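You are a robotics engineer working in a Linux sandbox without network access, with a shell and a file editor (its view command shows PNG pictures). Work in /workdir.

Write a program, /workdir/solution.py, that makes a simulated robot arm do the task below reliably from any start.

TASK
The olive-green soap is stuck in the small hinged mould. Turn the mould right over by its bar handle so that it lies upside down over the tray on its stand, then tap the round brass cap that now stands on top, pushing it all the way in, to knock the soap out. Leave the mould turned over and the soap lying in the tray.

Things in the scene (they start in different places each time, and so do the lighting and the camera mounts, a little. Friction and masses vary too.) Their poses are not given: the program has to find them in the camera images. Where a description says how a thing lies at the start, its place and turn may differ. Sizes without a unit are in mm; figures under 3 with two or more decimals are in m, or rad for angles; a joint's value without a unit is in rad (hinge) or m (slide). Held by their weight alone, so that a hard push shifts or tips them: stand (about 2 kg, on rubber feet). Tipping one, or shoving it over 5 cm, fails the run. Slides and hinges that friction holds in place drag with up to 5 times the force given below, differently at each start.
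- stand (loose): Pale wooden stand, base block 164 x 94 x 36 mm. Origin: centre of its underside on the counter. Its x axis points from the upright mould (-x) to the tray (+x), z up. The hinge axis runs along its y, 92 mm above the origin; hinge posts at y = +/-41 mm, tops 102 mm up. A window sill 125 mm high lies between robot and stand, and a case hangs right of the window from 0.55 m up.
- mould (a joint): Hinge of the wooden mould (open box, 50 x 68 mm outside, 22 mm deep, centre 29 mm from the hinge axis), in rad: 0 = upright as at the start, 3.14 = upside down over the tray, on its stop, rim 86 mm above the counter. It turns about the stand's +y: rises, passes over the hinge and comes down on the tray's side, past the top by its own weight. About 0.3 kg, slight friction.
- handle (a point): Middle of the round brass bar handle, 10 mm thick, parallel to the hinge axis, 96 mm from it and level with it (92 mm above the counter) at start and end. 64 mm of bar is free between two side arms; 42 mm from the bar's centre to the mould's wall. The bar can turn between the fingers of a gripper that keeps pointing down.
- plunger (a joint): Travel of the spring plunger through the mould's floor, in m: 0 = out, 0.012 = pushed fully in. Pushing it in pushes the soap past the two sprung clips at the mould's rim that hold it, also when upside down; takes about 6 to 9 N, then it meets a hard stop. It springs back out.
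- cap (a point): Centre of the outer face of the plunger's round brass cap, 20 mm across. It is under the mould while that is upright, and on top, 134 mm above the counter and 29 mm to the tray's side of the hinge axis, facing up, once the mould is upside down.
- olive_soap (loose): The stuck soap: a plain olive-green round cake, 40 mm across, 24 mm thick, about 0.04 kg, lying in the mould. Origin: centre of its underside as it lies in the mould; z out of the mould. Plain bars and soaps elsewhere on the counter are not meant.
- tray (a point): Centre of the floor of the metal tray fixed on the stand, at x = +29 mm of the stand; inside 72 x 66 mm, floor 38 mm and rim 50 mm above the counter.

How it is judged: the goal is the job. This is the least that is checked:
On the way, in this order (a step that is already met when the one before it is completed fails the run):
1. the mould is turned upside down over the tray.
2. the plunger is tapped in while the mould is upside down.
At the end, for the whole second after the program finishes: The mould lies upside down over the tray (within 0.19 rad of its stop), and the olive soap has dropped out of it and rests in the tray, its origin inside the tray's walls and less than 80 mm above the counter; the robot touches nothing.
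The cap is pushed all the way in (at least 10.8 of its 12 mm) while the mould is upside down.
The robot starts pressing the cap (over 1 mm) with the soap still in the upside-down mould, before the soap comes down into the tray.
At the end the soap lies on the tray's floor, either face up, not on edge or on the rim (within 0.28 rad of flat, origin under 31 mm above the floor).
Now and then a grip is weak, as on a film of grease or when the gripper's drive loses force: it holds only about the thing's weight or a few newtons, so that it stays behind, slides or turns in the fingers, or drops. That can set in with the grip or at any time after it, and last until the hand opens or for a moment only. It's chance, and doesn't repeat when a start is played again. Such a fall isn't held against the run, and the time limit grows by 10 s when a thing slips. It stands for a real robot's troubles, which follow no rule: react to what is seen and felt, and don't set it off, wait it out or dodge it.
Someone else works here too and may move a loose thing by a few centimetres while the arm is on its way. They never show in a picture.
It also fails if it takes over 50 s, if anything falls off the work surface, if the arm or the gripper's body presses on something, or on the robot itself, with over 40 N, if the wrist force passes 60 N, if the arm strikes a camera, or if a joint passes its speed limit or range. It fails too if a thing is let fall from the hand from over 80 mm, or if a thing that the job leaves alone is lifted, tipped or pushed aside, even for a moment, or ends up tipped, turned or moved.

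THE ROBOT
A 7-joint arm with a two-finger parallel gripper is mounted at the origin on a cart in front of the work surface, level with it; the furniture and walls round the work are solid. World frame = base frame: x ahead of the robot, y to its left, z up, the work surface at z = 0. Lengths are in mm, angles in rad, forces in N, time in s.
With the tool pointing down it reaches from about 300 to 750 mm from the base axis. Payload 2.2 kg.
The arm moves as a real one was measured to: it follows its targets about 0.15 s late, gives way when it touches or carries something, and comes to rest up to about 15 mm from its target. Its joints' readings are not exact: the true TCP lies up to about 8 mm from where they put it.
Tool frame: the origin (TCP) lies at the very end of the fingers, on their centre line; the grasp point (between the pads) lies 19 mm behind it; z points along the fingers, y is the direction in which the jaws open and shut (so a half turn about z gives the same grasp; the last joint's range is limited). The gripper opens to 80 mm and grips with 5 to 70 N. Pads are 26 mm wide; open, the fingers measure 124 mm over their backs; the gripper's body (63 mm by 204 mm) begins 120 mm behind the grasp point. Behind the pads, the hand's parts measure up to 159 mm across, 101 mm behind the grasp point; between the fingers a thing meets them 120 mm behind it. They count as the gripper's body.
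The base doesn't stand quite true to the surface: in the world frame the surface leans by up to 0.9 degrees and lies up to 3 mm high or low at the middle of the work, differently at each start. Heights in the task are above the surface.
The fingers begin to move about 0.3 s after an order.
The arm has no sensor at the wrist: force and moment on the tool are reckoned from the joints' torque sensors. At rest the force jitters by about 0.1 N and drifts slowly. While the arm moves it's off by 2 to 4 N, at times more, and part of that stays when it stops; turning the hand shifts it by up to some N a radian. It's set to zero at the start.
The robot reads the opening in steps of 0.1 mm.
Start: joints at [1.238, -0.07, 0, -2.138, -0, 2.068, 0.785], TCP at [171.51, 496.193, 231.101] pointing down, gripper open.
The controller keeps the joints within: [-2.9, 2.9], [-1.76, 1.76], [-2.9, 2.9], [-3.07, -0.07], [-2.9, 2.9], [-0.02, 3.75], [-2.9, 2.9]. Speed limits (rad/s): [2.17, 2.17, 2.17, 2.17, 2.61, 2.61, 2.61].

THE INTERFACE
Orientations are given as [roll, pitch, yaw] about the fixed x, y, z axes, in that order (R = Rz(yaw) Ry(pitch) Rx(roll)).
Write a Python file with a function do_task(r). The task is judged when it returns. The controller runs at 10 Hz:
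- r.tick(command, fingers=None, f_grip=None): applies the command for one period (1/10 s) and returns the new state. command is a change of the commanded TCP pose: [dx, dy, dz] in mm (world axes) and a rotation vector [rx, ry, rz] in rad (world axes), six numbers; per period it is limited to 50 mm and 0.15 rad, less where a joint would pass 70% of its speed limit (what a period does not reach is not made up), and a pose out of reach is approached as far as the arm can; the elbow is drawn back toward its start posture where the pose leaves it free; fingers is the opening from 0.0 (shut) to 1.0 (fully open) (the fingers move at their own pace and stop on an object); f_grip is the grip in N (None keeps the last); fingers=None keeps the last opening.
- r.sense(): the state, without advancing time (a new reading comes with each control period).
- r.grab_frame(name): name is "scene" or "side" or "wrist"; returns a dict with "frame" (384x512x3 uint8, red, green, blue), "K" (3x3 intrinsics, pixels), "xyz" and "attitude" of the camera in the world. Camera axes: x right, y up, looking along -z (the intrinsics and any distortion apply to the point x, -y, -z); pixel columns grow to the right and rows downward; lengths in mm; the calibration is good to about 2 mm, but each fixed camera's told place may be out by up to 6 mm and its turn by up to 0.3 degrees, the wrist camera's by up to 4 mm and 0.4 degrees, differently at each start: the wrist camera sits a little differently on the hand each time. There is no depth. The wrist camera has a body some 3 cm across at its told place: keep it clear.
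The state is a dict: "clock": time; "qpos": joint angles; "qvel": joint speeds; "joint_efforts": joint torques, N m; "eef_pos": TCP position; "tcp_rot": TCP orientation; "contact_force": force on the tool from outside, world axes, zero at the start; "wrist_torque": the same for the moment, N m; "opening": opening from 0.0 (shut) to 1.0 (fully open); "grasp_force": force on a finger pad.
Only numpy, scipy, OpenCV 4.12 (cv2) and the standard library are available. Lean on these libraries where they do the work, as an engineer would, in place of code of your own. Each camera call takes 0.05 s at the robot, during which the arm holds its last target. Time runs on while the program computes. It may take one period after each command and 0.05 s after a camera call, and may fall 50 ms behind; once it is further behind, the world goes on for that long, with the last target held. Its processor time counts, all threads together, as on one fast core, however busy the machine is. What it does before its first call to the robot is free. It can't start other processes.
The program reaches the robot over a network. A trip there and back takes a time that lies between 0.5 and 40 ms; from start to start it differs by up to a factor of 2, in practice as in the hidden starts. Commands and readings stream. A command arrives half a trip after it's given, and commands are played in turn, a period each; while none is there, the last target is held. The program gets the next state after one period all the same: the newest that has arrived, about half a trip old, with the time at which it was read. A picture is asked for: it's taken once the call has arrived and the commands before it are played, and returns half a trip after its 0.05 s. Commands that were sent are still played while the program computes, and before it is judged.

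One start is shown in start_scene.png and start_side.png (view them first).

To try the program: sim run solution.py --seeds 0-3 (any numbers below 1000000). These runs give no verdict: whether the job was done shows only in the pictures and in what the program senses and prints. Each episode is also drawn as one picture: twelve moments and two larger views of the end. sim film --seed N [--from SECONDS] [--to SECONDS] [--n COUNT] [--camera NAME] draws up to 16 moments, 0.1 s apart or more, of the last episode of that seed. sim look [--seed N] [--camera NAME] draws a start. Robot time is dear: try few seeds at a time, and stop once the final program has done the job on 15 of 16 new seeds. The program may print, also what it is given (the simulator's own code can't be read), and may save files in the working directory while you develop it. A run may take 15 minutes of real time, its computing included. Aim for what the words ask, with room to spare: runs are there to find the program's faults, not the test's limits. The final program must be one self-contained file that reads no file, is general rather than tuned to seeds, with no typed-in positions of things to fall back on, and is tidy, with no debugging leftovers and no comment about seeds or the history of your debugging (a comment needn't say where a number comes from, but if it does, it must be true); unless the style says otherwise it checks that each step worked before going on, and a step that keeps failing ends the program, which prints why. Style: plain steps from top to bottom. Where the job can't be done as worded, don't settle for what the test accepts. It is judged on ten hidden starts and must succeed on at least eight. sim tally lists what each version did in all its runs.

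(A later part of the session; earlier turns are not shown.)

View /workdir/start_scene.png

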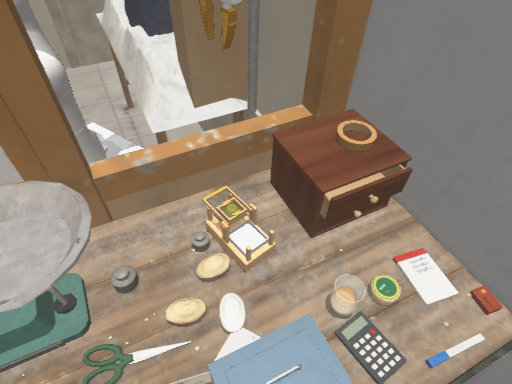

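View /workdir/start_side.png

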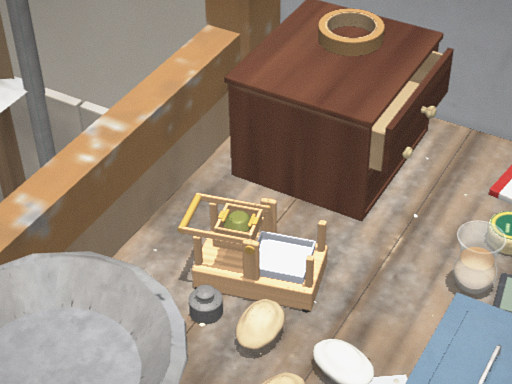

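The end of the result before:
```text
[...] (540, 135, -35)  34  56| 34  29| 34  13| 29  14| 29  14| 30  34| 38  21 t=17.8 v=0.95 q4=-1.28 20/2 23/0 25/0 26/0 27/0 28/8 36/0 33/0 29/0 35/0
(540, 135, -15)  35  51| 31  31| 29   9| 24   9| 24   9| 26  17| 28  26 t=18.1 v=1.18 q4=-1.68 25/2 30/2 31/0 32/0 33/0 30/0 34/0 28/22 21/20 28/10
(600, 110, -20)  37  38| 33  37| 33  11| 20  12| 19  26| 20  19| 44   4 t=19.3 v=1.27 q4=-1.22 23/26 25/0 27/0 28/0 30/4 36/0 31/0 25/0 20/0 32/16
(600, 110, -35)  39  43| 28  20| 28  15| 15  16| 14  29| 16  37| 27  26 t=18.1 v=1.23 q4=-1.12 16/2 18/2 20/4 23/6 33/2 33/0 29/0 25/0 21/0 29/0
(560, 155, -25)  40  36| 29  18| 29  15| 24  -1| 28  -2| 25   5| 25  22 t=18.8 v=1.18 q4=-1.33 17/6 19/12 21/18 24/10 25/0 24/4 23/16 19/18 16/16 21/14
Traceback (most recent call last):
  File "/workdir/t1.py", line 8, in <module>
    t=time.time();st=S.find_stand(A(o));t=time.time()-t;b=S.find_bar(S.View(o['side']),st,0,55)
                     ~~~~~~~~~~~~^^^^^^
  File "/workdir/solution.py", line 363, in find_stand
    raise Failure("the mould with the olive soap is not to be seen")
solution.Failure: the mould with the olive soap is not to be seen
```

```bash
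cd /workdir; cat > t3.py <<'E'
from u import *
import solution as S
O=[pickle.load(open(f,'rb')) for f in sorted(glob.glob('d/p0*'))];o3,l=pickle.load(open('d/p3.pkl','rb'))
class A:
    def __init__(s,o,c=None):s.o=o;s.c=c
    def look(s,n):return S.View(s.o[s.c or n])
T=[]
for o,c in [(o,'side') for o in O+o3]+[(o,'wrist') for o in o3[:2]+o3[3:]]:
    st=S.find_stand(A(o if len(T)<9 else O[0]));v=S.View(o[c]);g=lambda im:v.from_above(im,st,S.handle(0)+[35,0,0],60)
    cm=lambda x:cv2.applyColorMap(np.uint8(np.clip(x,0,1)*255),cv2.COLORMAP_JET)
    T.append(cv2.resize(np.vstack([g(o[c]['frame'][...,::-1].copy()),cm(g(v.yellow)/.7),cm(g(v.olive())*1.)]),None,fx=2,fy=2,interpolation=0))
    print(c,g(v.yellow)[55:65,88:96].mean(),g(v.green)[55:65,88:96].mean(),g(v.green)[40:80,23:27].mean(),S.find_bar(v,st,0,55))
cv2.imwrite('m.png',np.vstack([np.hstack(T[:8]),np.hstack(T[8:])]))
E
python3 t3.py
```

View /workdir/m.png

```text
side 0.5040417 0.031582125 -0.05195117 Bar(contrast=0.39791855216026306, middle=array([447.28, 146.53,  92.  ]), right_end=array([430.5 , 115.59,  92.  ]), length=np.float64(70.3872060394287), yaw=np.float64(-0.4972118129953742))
side 0.50100744 0.020553753 -0.10314505 Bar(contrast=0.39458391070365906, middle=array([456.44, 106.56,  92.  ]), right_end=array([445.17,  77.65,  92.  ]), length=np.float64(62.04498773574829), yaw=np.float64(-0.37165433168411255))
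side 0.5425574 0.0049976134 -0.12893078 Bar(contrast=0.3398439288139343, middle=array([426.81, 130.17,  92.  ]), right_end=array([418.1 , 100.43,  92.  ]), length=np.float64(61.98985319137573), yaw=np.float64(-0.28491917066276073))
side 0.42576733 0.023582648 -0.031399388 Bar(contrast=0.38586801290512085, middle=array([434.91, 116.2 ,  92.  ]), right_end=array([418.88,  83.97,  92.  ]), length=np.float64(72.00356227874755), yaw=np.float64(-0.4614334995858371))
side 0.48442164 0.004092538 -0.0726491 Bar(contrast=0.434826523065567, middle=array([453.79, 173.74,  92.  ]), right_end=array([437.38, 142.1 ,  92.  ]), length=np.float64(71.27462997436521), yaw=np.float64(-0.47833615564741194))
side 0.5168872 -0.0071401224 -0.01019595 Bar(contrast=0.47889161109924316, middle=array([502.56, 119.05,  92.  ]), right_end=array([489.14,  89.45,  92.  ]), length=np.float64(65.00155048370361), yaw=np.float64(-0.4255282280500978))
side 0.4950016 0.028610373 -0.08222717 Bar(contrast=0.4495042562484741, middle=array([511.3 , 145.99,  92.  ]), right_end=array([496.72, 113.41,  92.  ]), length=np.float64(71.37998718261713), yaw=np.float64(-0.42081588500514044))
side 0.47856778 -0.032649532 -0.088192664 Bar(contrast=0.39822906255722046, middle=array([405.29, 144.71,  92.  ]), right_end=array([395.58, 115.27,  92.  ]), length=np.float64(61.99955606460571), yaw=np.float64(-0.31858515698695555))
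side 0.48822013 0.026881536 -0.014552956 Bar(contrast=0.38336142897605896, middle=array([424.84, 187.77,  92.  ]), right_end=array([409.47, 154.13,  92.  ]), length=np.float64(73.98346740722656), yaw=np.float64(-0.4286828935146332))
side 0.45819086 0.02862615 -0.16887462 Bar(contrast=0.29345032572746277, middle=array([447.11, 145.27,  92.  ]), right_end=array([430.03, 113.57,  92.  ]), length=np.float64(72.00487716674805), yaw=np.float64(-0.49409842398017645))
side 0.50075525 0.030550655 -0.16928054 Bar(contrast=0.2984907627105713, middle=array([451.83, 154.03,  92.  ]), right_end=array([430.5 , 113.26,  92.  ]), length=np.float64(92.01080978393554), yaw=np.float64(-0.4820984583348036))
side 0.50167197 0.030684808 -0.17101435 Bar(contrast=0.2864527702331543, middle=array([447.17, 145.26,  92.  ]), right_end=array([430.21, 113.49,  92.  ]), length=np.float64(72.02362472534179), yaw=np.float64(-0.4903702726587653))
side 0.4566535 0.026656577 -0.12646687 Bar(contrast=0.34812700748443604, middle=array([447.68, 146.42,  92.  ]), right_end=array([430.81, 114.93,  92.  ]), length=np.float64(71.44533042907716), yaw=np.float64(-0.49178707506507635))
wrist 0.26888156 -0.21300144 -0.12749243 Bar(contrast=0.5729271769523621, middle=array([453.37, 127.25,  92.  ]), right_end=array([434.72,  94.33,  92.  ]), length=np.float64(75.66250137329101), yaw=np.float64(-0.5155601799488068))
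wrist 0.22407933 -0.22608504 -0.11023009 Bar(contrast=0.5334300994873047, middle=array([452.77, 125.39,  92.  ]), right_end=array([433.96,  91.57,  92.  ]), length=np.float64(77.40575736999511), yaw=np.float64(-0.5076780635863543))
wrist 0.4722027 -0.18026884 -0.11951889 Bar(contrast=0.5698329210281372, middle=array([454.83, 130.79,  92.  ]), right_end=array([440.09, 103.5 ,  92.  ]), length=np.float64(62.03639717102051), yaw=np.float64(-0.49527239706367254))
```

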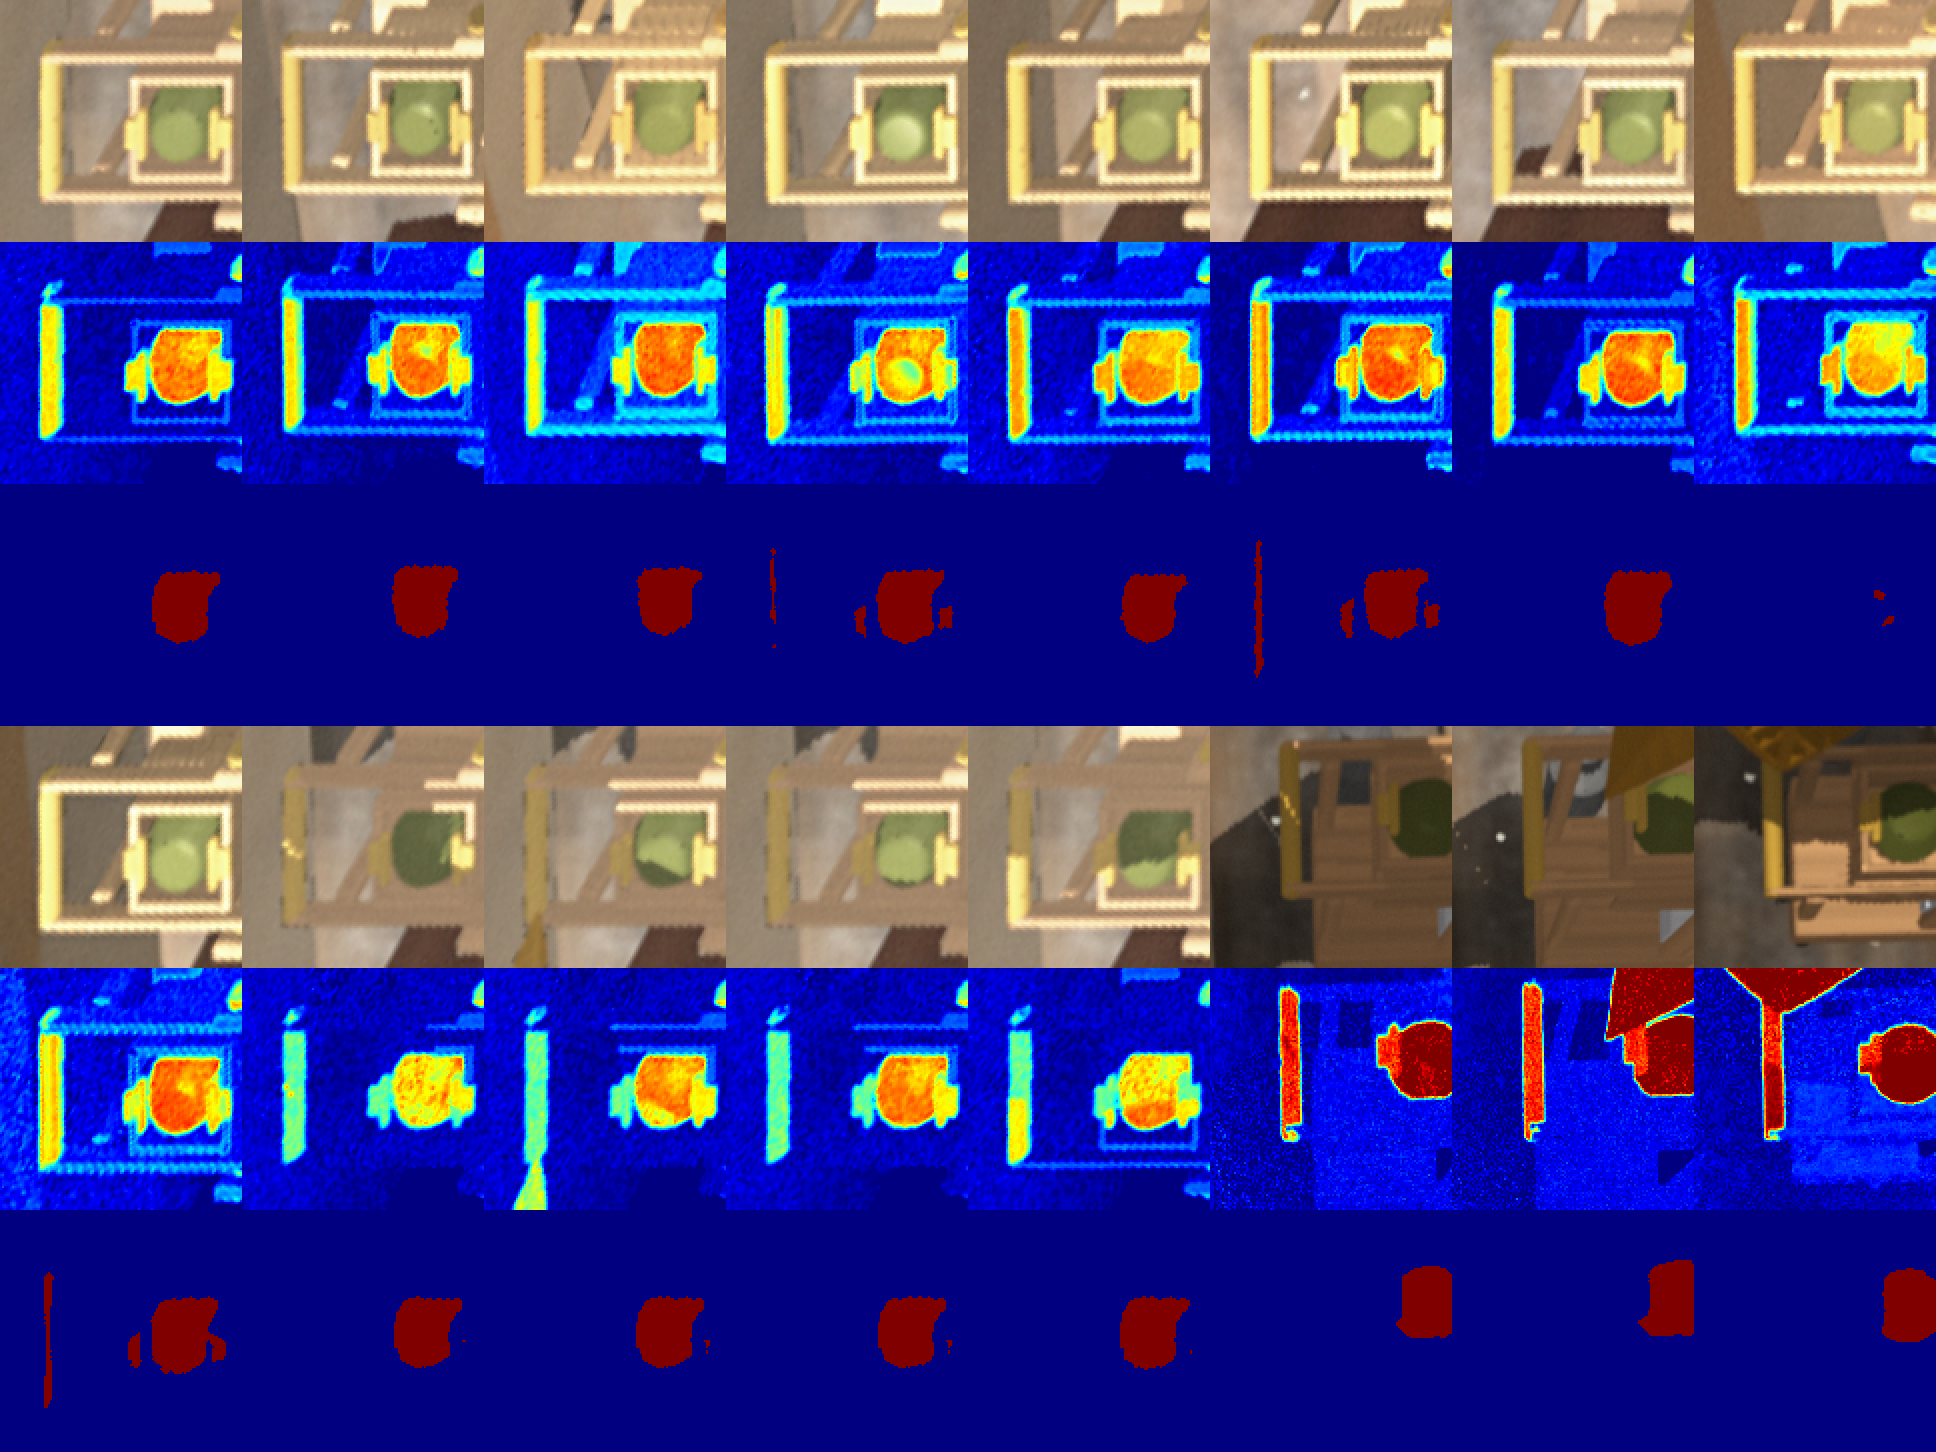

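```bash
cd /workdir; cat > ed.py <<'E'
import re
class Ed:
    def __init__(s): s.t=open('solution.py').read()
    def r(s,a,b):
        assert s.t.count(a)==1,(s.t.count(a),a); s.t=s.t.replace(a,b)
    def span(s,a,z,b):
        i=s.t.index(a);j=s.t.index(z,i); s.t=s.t[:i]+b+s.t[j:]
    def save(s): open('solution.py','w').write(s.t)
E
python3 - <<'E'
from ed import *
e=Ed()
e.span('LEANS =','\n\n\nclass Failure','MOST_LEAN = np.radians([40, 28])    # to the left, back')
e.r('from scipy.ndimage import gaussian_filter1d\n','from scipy.optimize import Bounds, minimize\n')
e.r('''        return ((yellow > 0.28) & (green > -0.03) & (green < 0.25)).astype(np.uint8)''',
'''        mask = (yellow > 0.28) & (green > np.median(green) + 0.05)
        return cv2.morphologyEx(mask.astype(np.uint8), cv2.MORPH_OPEN, np.ones((4, 4)))''')
e.r('    right_end: np.ndarray\n','')
e.span('    top = cv2.GaussianBlur(view.from_above(view.yellow, stand, centre','def find_cap','''    top = cv2.GaussianBlur(view.from_above(view.yellow, stand, centre, reach), (0, 0), 1)
    narrow = cv2.morphologyEx(np.minimum(top, 0.6), cv2.MORPH_TOPHAT, np.ones((1, 19)))
    _, contrast, _, peak = cv2.minMaxLoc(cv2.blur(narrow, (7, 55), borderType=cv2.BORDER_CONSTANT))
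    mask = cv2.morphologyEx(np.uint8(narrow > contrast / 2), cv2.MORPH_OPEN, np.ones((5, 5)))
    points = blob_at(mask > 0, peak).astype(np.float32) - reach
    if contrast < 0.16 or len(points) < 200:
        return None
    shaft = points[abs(points[:, 1] - points[:, 1].mean()) < 0.42 * np.ptp(points[:, 1])]
    dx, dy, x, y = cv2.fitLine(shaft, cv2.DIST_L2, 0, 0.01, 0.01).ravel()
    along = np.array([dx, dy]) * np.sign(dy)
    right, left = np.percentile((points - [x, y]) @ along, [1, 99])
    # The near end can be hidden by a side arm or the drawer box, so go by the far one.
    to_middle = right + BAR_LENGTH / 2 if stand.local(view.place)[1] > 0 else left - BAR_LENGTH / 2
    middle = stand.world(centre + np.append([x, y] + to_middle * along, 0))
    return Bar(contrast, middle, left - right, stand.yaw - np.arctan2(along[0], along[1]))


def see_stand(view, guess, angle):
    """The stand near `guess` if its whole bar is seen with the mould at `angle`, else None."""
    for reach in (100, 55):
        bar = find_bar(view, guess, angle, reach)
        if bar is None:
            return None
        guess = stand_with(handle(angle), bar.middle, bar.yaw)
    return guess if BAR_LENGTH - 24 < bar.length < BAR_LENGTH + 6 else None


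''')
e.span('def best_lean','def pose(','''def plan_leans(stand, points, first=None, last=None, last_back=MOST_LEAN[1]):
    """A smoothly changing lean for each place of the grasp point, that keeps the elbow and the
    hand clear of the furniture. The first and the last lean may be given."""
    count, delta = len(points), 1e-4
    places = np.tile(stand.world(points), (3, 1))

    def cost(flat):
        leans = flat.reshape(count, 2)
        trials = np.vstack([leans, leans + [delta, 0], leans + [0, delta]])
        axes = leaning(stand, trials).as_matrix()
        tcp = places - axes @ GRASP_POINT
        gaps = np.array([clearance(tcp, axes, HAND_BALLS),
                         clearance(*elbow_frames(tcp, axes[:, :, 2]), ELBOW_BALLS)])
        each = np.exp(-gaps / 10).sum(axis=0) + trials ** 2 @ [0.3, 0.6]
        each = each.reshape(3, count)
        change = np.diff(leans, axis=0, prepend=leans[:1], append=leans[-1:])
        slope = (each[1:] - each[0]).T / delta - 40 * np.diff(change, axis=0)
        return each[0].sum() + 20 * (change ** 2).sum(), slope.ravel()

    low, high = np.zeros((count, 2)), np.tile(MOST_LEAN, (count, 1))
    high[-1, 1] = last_back
    for index, lean in ((0, first), (-1, last)):
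        if lean is not None:
            low[index] = high[index] = lean
    guess = np.clip(MOST_LEAN * [0.9, 0.2], low, high)
    best = minimize(cost, guess.ravel(), jac=True, bounds=Bounds(low.ravel(), high.ravel()),
                    options={"maxfun": 60, "ftol": 1e-4})
    return best.x.reshape(count, 2)


''')
e.r('MARGIN = 30.0\n','')
e.span('def route(','# ---------------------------------------------------------------- moving','''def plan_swing(stand):
    """The bar's way round the hinge, and the lean at each point of it."""
    points = [handle(angle) for angle in np.linspace(0, LET_GO_ANGLE, 16)]
    return points, plan_leans(stand, points, last_back=np.radians(12))      # clear of the cap


''')
e.span('    def go_to','    def settle','''    def go_to(self, stand, point, lean=None, speed=180):
        """Take the grasp point straight to a point of the stand."""
        start = stand.local(self.wanted + self.turn.apply(GRASP_POINT))
        points = np.linspace(start, point, int(np.linalg.norm(point - start) / 30) + 2)
        x, y, z = (stand.turn.inv() * self.turn).apply(-UP)
        leans = plan_leans(stand, points, first=[np.arcsin(y), np.arctan2(-x, z)], last=lean)
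        self.move([pose(stand, *way) for way in zip(points[1:], leans[1:])], speed)

''')
e.span('    for camera in ("side", "scene") * 2:','        _, _, stats, centres = cv2.connectedComponentsWithStats(view.olive','''    for _ in range(TRIES):
        view = arm.look("side")
''')
e.r('- soap) < 15','- soap) < 18')
e.span('def rise_overhead','def holds_bar','''def sight_bar(arm, seen):
    """The stand in the side view, and where the wrist camera has the bar relative to it: the
    offset at the bar's nominal height, and how that changes with each mm of true height."""
    view = arm.look("wrist")
    seen, _ = check_mould(arm, seen)
    bar = find_bar(view, seen, 0, 75)
    if bar is None:
        return seen, None, None
    line = seen.local(view.place) - seen.local(bar.middle)
    return seen, seen.local(bar.middle) - handle(0), line / line[2]


def locate_bar(arm, seen):
    """Sight the bar from overhead and then from close by, where the hand stays. Returns the
    stand in the side view, and as it lies for the arm (None if the sightings are no good)."""
    arm.go_to(seen, OVERHEAD, speed=250)
    arm.hold(3)
    seen, far, far_slope = sight_bar(arm, seen)
    if far is None:
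        return seen, None
    for _ in range(TRIES):
        before, aim = seen, seen.shifted(seen.turn.apply(far * [1, 0.5, 0]))
        lean = plan_swing(aim)[1][0]
        back_off = (aim.turn.inv() * leaning(aim, lean)).apply(-70 * UP)
        arm.go_to(aim, handle(0) + back_off, lean)
        arm.settle()
        seen, near, near_slope = sight_bar(arm, seen)
        if np.linalg.norm(seen.world(handle(0)) - before.world(handle(0))) < 8:
            break
        print("the stand has been moved")
    if near is None:
        return seen, None
    shift = near + near_slope * (far - near)[0] / (near_slope - far_slope)[0]
    if np.any(abs(shift) > [30, 30, 18]):
        return seen, None
    return seen, seen.shifted(seen.turn.apply(shift))


''')
e.r('def grip_bar(arm, stand):','def grip_bar(arm, place, turn):')
e.r('''    lean = best_lean(stand, handle(0))
    place, turn = pose(stand, handle(0), lean)
''','')
e.r('[0, 0, 36]), turn), (place, turn)], 70)','[0, 0, 42]), turn), (place, turn)], 70)')
e.r('def swing_over(arm, stand):','def swing_over(arm, stand, poses):')
e.span('    angles = np.linspace(0, LET_GO_ANGLE, 16)[1:]','    across =','')
e.r('route(stand, [handle(angle) for angle in angles], last_lean), 85','poses, 80')
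e.r('        rise_overhead(arm, seen)\n','')
e.r('''        if grip_bar(arm, stand):
            swing_over(arm, stand)''','''        poses = [pose(stand, *way) for way in zip(*plan_swing(stand))]
        if grip_bar(arm, *poses[0]):
            swing_over(arm, stand, poses[1:])''')
e.r('best_lean(stand, CAP + 8 * UP)','plan_leans(stand, [CAP + 10 * UP])[0]')
e.save()
s=open('t2.py').read()
i=s.index('    S.rise_over');j=s.index('    C=[]')
s=s[:i]+'''    S.sight_bar=lambda a,s:(m(),(s,np.zeros(3),np.array([len(marks),0,1.])))[1]
    S.locate_bar(arm,st);t0=time.time();P,L=S.plan_swing(st);t0=time.time()-t0;poses=[S.pose(st,*w) for w in zip(P,L)];S.grip_bar(arm,*poses[0]);m();S.swing_over(arm,st,poses[1:]);m();S.let_go(arm);m()
    lean=S.plan_leans(st,[S.CAP+10*S.UP])[0];arm.go_to(st,S.CAP+55*S.UP,lean);arm.hold(5);m();S.press_cap(arm,st,lean);m()
'''+s[j:]
s=s.replace('S,sys','S,sys,time').replace("c5.boxd(p+R.apply(FING)))])","c5.boxd(p+R.apply(FING))),S.clearance(*S.elbow_frames(p[None],R.as_matrix()[None,:,2]),S.ELBOW_BALLS)[0]])").replace("'%3.0f %3.0f'","'%3.0f %3.0f(%2.0f)'")
i=s.index("' '.join('%d/%d'");j=s.index("+' %d/%d'%")
s=s[:i]+"' '.join('%d/%d'%tuple(np.degrees(L[t]).round()) for t in (0,2,5,8,11,13,15))+' %.2f'%t0"+s[j:]
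open('t2.py','w').write(s)
E
sed -i '$d' t1.py; python3 t1.py; OMP_NUM_THREADS=1 python3 t2.py
```

```text
[530.57  98.19   0.  ] -28.4 [523.05 100.34   0.  ] -28.6 [ 0.4  63.96  0.03] None False [ 2.91 -0.79  2.43] [406.08 355.31   0.  ]
[543.49  65.29   0.  ] -20.7 [542.42  66.22   0.  ] -20.9 [ 0.39 61.84  0.05] None False [0.56 0.18 2.95] [433.99 333.62   0.  ]
[516.42  94.64   0.  ] -17.0 [515.69  95.04   0.  ] -16.7 [ 0.34 61.    0.01] None False [2.72 2.59 2.93] [395.72 345.03   0.  ]
[519.21  70.    -0.  ] -27.2 [514.7   64.55   0.  ] -26.9 [ 0.39 63.09  0.08] None False [ 3.43 -0.61  1.1 ] [410.7  325.27  -0.  ]
[537.26 126.19   0.  ] -28.0 [530.06 125.5    0.  ] -27.8 [ 0.43 62.    0.09] None False [-2.3   2.16  6.58] [397.54 382.8    0.  ]
[587.53  73.84   0.  ] -24.5 [590.33  64.17   0.  ] -25.0 [ 0.48 64.    0.02] None False [-1.96 -0.89 -0.24] [467.49 363.45   0.  ]
[598.08 104.54   0.  ] -23.7 [590.45  97.69   0.  ] -23.8 [ 0.45 61.99  0.05] None False [ 1.18 -1.03  3.76] [460.89 395.23   0.  ]
[494.2  108.16   0.  ] -18.0 [497.83 109.19   0.  ] -18.9 [ 0.4  61.97  0.05] None False [1.77 1.29 2.2 ] [369.72 345.31   0.  ]
[511.53 146.08  -0.  ] -24.7 [510.2  142.22   0.  ] -25.3 [ 0.38 62.97  0.04] None False [1.39 1.07 2.37] [365.26 386.77  -0.  ]
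[530.12  96.62   0.  ] -28.8 [0. 0. 0.] 0.0 [ 0.29 63.    0.02] None False [ 3.14 -0.88  1.8 ] [406.5  353.73   0.  ]
(550, 25, -35)  37  83(11)| 22  59( 8)| 16   2( 5)|  7   2(-7)|  7   4(13)| 10  32(-4)| 30   2( 9) t=19.3 v=0.97 q4=-1.25 28/1 35/4 40/12 40/19 40/15 40/0 35/0 0.12 37/26
(525, 55, -33)  37  83(17)| 20  47(13)| 15  21(12)| 13  -3( 0)| 13  -3( 4)| 13  31(-6)| 17  21( 2) t=18.6 v=0.81 q4=-1.37 21/17 28/17 40/13 40/12 40/11 40/0 36/0 0.06 34/7
(525, 55, -15)  16  81( 9)| 16  39(10)| 32  20(23)| 16   7(-0)| 16   7(-0)| 16  40( 2)| 15  15( 4) t=18.2 v=0.56 q4=-1.81 40/8 39/12 39/13 40/3 40/10 37/12 30/12 0.10 36/9
(595, 55, -35)  39  69(20)| 29  47(15)| 28   9(15)| 14  10(16)| 14  19(41)| 15  53(25)| 26  18(25) t=18.4 v=0.92 q4=-1.04 23/9 28/10 37/8 40/1 35/0 32/0 28/0 0.05 36/0
(595, 55, -15)  37  63(17)| 21  62( 7)| 18   2( 5)| 19   2( 6)| 25  15(27)| 27  49(15)| 37   8(15) t=18.3 v=0.57 q4=-1.23 27/0 34/0 39/2 40/2 39/0 35/0 29/0 0.04 39/0
(625, 55, -25)  41  55(28)| 24  57(10)| 24   9( 9)| 21  10(12)| 20  27(57)| 22  58(29)| 30  24(29) t=18.5 v=1.01 q4=-0.94 23/9 30/9 38/6 39/1 33/0 28/0 25/0 0.08 34/0
(538, 92, -26)  37  75(24)| 47  40(25)| 45  13(33)| 28   7(16)| 28   7(15)| 28  41(13)| 31  22(19) t=17.9 v=0.94 q4=-1.36 32/12 34/10 38/7 39/5 40/1 37/0 32/0 0.06 33/15
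(510, 100, -15)  36  79(27)| 45  29(27)| 39   3(29)| 28   5(11)| 27  15(11)| 27  47(13)| 27  22(16) t=17.8 v=0.58 q4=-1.78 35/0 39/0 40/2 40/3 36/6 32/9 28/11 0.08 34/5
(540, 135, -35)  40  58(27)| 41  26(28)| 40  11(29)| 31  12(27)| 30  13(26)| 31  33(27)| 41  19(28) t=17.7 v=0.87 q4=-1.26 22/3 26/3 29/3 34/3 36/0 34/0 29/0 0.04 36/0
(540, 135, -15)  39  51(30)| 38  31(29)| 36   7(27)| 22   8( 7)| 21   9( 7)| 23  18( 9)| 30  25(20) t=17.8 v=0.62 q4=-1.67 27/3 32/3 34/4 33/5 28/10 24/13 18/12 0.11 29/11
(600, 110, -20)  43  39(22)| 37  27(22)| 35  10(23)| 29  11(24)| 28  22(38)| 29  17(17)| 43   5(21) t=18.0 v=0.90 q4=-1.16 23/1 27/1 30/3 34/1 31/0 25/0 23/0 0.06 31/17
(600, 110, -35)  44  44(31)| 34  17(21)| 33  12(22)| 24  14(22)| 24  25(49)| 25  33(30)| 32  24(28) t=18.1 v=1.08 q4=-1.02 18/3 21/4 29/4 33/1 30/0 27/0 24/0 0.05 30/0
(560, 155, -25)  44  36(28)| 34  15(26)| 34  12(26)| 25   4( 6)| 25   4( 6)| 26  13( 9)| 23  23(14) t=17.7 v=0.61 q4=-1.59 19/8 22/8 26/7 26/9 22/14 19/17 19/12 0.09 21/15
Traceback (most recent call last):
  File "/workdir/t1.py", line 8, in <module>
    t=time.time();st=S.find_stand(A(o));t=time.time()-t;b=S.find_bar(S.View(o['side']),st,0,55)
                     ~~~~~~~~~~~~^^^^^^
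  File "/workdir/solution.py", line 383, in find_stand
    raise Failure("the mould with the olive soap is not to be seen")
solution.Failure: the mould with the olive soap is not to be seen
```

```bash
cd /workdir; python3 - <<'E'
from u import *
import solution as S
o3,l=pickle.load(open('d/p3.pkl','rb'))
st=S.Stand(np.array([530.6,98,0]),np.radians(-28.5))
a=[]
for o in (o3[0],o3[1]):
    b=S.find_bar(S.View(o['wrist']),st,0,75);print(b);a.append((o['wrist'],proj(o['wrist'],b.middle)[0]))
print(tri(*a))
from ed import *
e=Ed()
e.r('''[[-18, 73, 0, 38], [18, 73, 0, 38], [55, 45, 0, 44],
                        [90, 22, 0, 50], [125, 0, 0, 56], [175, 0, 0, 56]]''','''[[-18, 65, 0, 38], [18, 65, 0, 38], [55, 37, 0, 44],
                        [90, 14, 0, 50], [125, -4, 0, 56], [175, -4, 0, 56]]''')
e.r('radians(169)','radians(165)')
e.r('''    seen, _ = check_mould(arm, seen)
''','''    seen = see_stand(arm.look("side"), seen, 0) or seen
''')
e.r('''        arm.hold(3)
    raise Failure("the mould's''','''        arm.go_to(last_seen, OVERHEAD)      # the fingers may be spoiling the view
    raise Failure("the mould's''')
e.r('35 * unit(UP','50 * unit(UP')
e.save()
E
cat > mk.sh <<'E'
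cat solution.py - > dbg.py <<'F'

import pickle,time as _t,sys as _s
np.set_printoptions(precision=1,suppress=True,linewidth=200)
_do=do_task
class _R:
    def __init__(s,r): s.r=r;s.L=[];s.F=[];s.ph='';s.id=None
    def sense(s): return s.r.sense()
    def tick(s,c,**k):
        st=s.r.tick(c,**k);f=_s._getframe(1).f_locals;s.L.append((s.ph,f['place'].copy(),f['self'].trim.copy(),f['turn'].as_quat(),st));return st
    def grab_frame(s,n):
        f=s.r.grab_frame(n);s.F.append((n,s.ph,f,s.r.sense()))
        if n=='side' and not s.id: s.id=int(f['xyz'][0]*1000);print('id',s.id)
        return f
def do_task(r):
    R=_R(r);RES=[]
    def wrap(n):
        f=globals()[n]
        def g(*a,**k):
            p=R.ph;R.ph=n;x=f(*a,**k);R.ph=p;print('%.1f'%r.sense()['clock'],n,x);RES.append((n,[vars(y) for y in a if isinstance(y,Stand)]));return x
        globals()[n]=g
    for n in 'wrist_camera_error find_stand sight_bar locate_bar grip_bar swing_over let_go check_mould find_cap press_cap soap_in_tray'.split(): wrap(n)
    try:
        _do(R);R.ph='end'
        for n in ('side','scene','wrist'):R.grab_frame(n)
    finally: pickle.dump((R.L,R.F,RES),open(f'd/r{R.id}.pkl','wb'))
F
E
sh mk.sh; OMP_NUM_THREADS=1 python3 t2.py | cut -c1-100; sim run dbg.py --seeds 0
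```

```text
Bar(contrast=0.569983184337616, middle=array([455.51, 130.76,  92.  ]), length=np.float64(65.08680866241455), yaw=np.float64(-0.509052188263582))
Bar(contrast=0.5294590592384338, middle=array([454.49, 127.86,  92.  ]), length=np.float64(66.9952783203125), yaw=np.float64(-0.5184494565588701))
[457.61 135.69 101.53]
(550, 25, -35)  30  84(15)| 16  62(10)| 11   6( 7)|  8   6( 0)|  8   8(17)| 11  46( 3)| 25   8(12) t
(525, 55, -33)  32  83(23)| 19  49(18)| 14  21(19)| 14   1( 8)| 14   1(10)| 18  46( 9)| 18  21(10) t
(525, 55, -15)  12  83(13)| 13  44(13)| 23  23(22)| 14  12( 8)| 17  12( 8)| 16  59(11)| 16  16(12) t
(595, 55, -35)  34  68(18)| 27  51(19)| 25  12(19)| 15  13(20)| 15  23(46)| 19  71(26)| 25  20(26) t
(595, 55, -15)  33  62(20)| 18  67(11)| 14   6( 9)| 15   6( 9)| 27  19(33)| 29  53(19)| 33  12(19) t
(625, 55, -25)  36  54(28)| 23  57(15)| 22  12(14)| 23  13(16)| 23  30(66)| 26  62(30)| 28  26(29) t
(538, 92, -26)  32  74(28)| 38  42(29)| 35  15(31)| 28  11(21)| 28  11(21)| 28  56(17)| 27  30(22) t
(510, 100, -15)  29  80(21)| 29  31(22)| 24   5(23)| 24   5(17)| 25  22(17)| 24  54(20)| 24  29(20) 
(540, 135, -35)  34  56(29)| 35  28(31)| 35  13(31)| 31  14(28)| 31  18(32)| 29  40(20)| 27  22(23) 
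(540, 135, -15)  33  50(28)| 33  34(29)| 31   8(29)| 23   9(16)| 23  12(16)| 25  23(19)| 23  26(21) 
(600, 110, -20)  35  38(23)| 32  29(24)| 32  12(25)| 26  13(26)| 26  23(37)| 26  21(15)| 27  19(20) 
(600, 110, -35)  37  43(28)| 30  20(23)| 29  15(23)| 24  17(25)| 24  29(52)| 27  38(31)| 29  25(29) 
(560, 155, -25)  36  35(31)| 31  18(29)| 30  15(29)| 16  14( 9)| 16  14( 9)| 17  20(13)| 18  23(17) 
seed 0: ran (32.6 s, 0.13 s of it while the program computed)
  peaks (forces smoothed over 0.04 s; joint_speed as a share of its limit): {'wrist_N': 22.85, 'joint_speed': 0.38}
  printed:
    0.1 wrist_camera_error [ 2.8 -0.8  2.6]
    id 533036
    0.2 find_stand Stand(origin=array([530.6,  98.2,   0. ]), yaw=np.float64(-0.4964466532692313))
    3.3 sight_bar (Stand(origin=array([529.6,  96.4,   0. ]), yaw=np.float64(-0.49644656584645475)), array([14.3, -1.4,  0. ]), array([0.3, 0.7, 1. ]))
    5.4 sight_bar (Stand(origin=array([530.6,  98.2,   0. ]), yaw=np.float64(-0.4964464784236782)), array([14.2, -6.4,  0. ]), array([-0.3,  1.1,  1. ]))
    5.4 locate_bar (Stand(origin=array([530.6,  98.2,   0. ]), yaw=np.float64(-0.4964464784236782)), Stand(origin=array([539.9,  85.6,  -0.2]), yaw=np.float64(-0.4964464784236782)))
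    8.4 grip_bar True
    12.6 swing_over None
    14.2 let_go None
    14.3 check_mould (Stand(origin=array([526.2, 122. ,   0. ]), yaw=np.float64(-0.5161972213639103)), True)
    16.4 find_cap [552.4  69.4 133.8]
    22.4 press_cap False
    22.5 check_mould (Stand(origin=array([533. ,  95.8,   0. ]), yaw=np.float64(-0.5032701669363462)), True)
    the cap was not pushed in
    24.1 find_cap [567.   70.2 133.8]
    30.8 press_cap True
    30.8 check_mould (Stand(origin=array([533. ,  95.7,   0. ]), yaw=np.float64(-0.5019195256857358)), True)
    30.9 soap_in_tray True
    done: the mould is turned over and the soap lies in the tray
seed 0 drawn, picture: /workdir/pics/film_13_0.png
1 run
```

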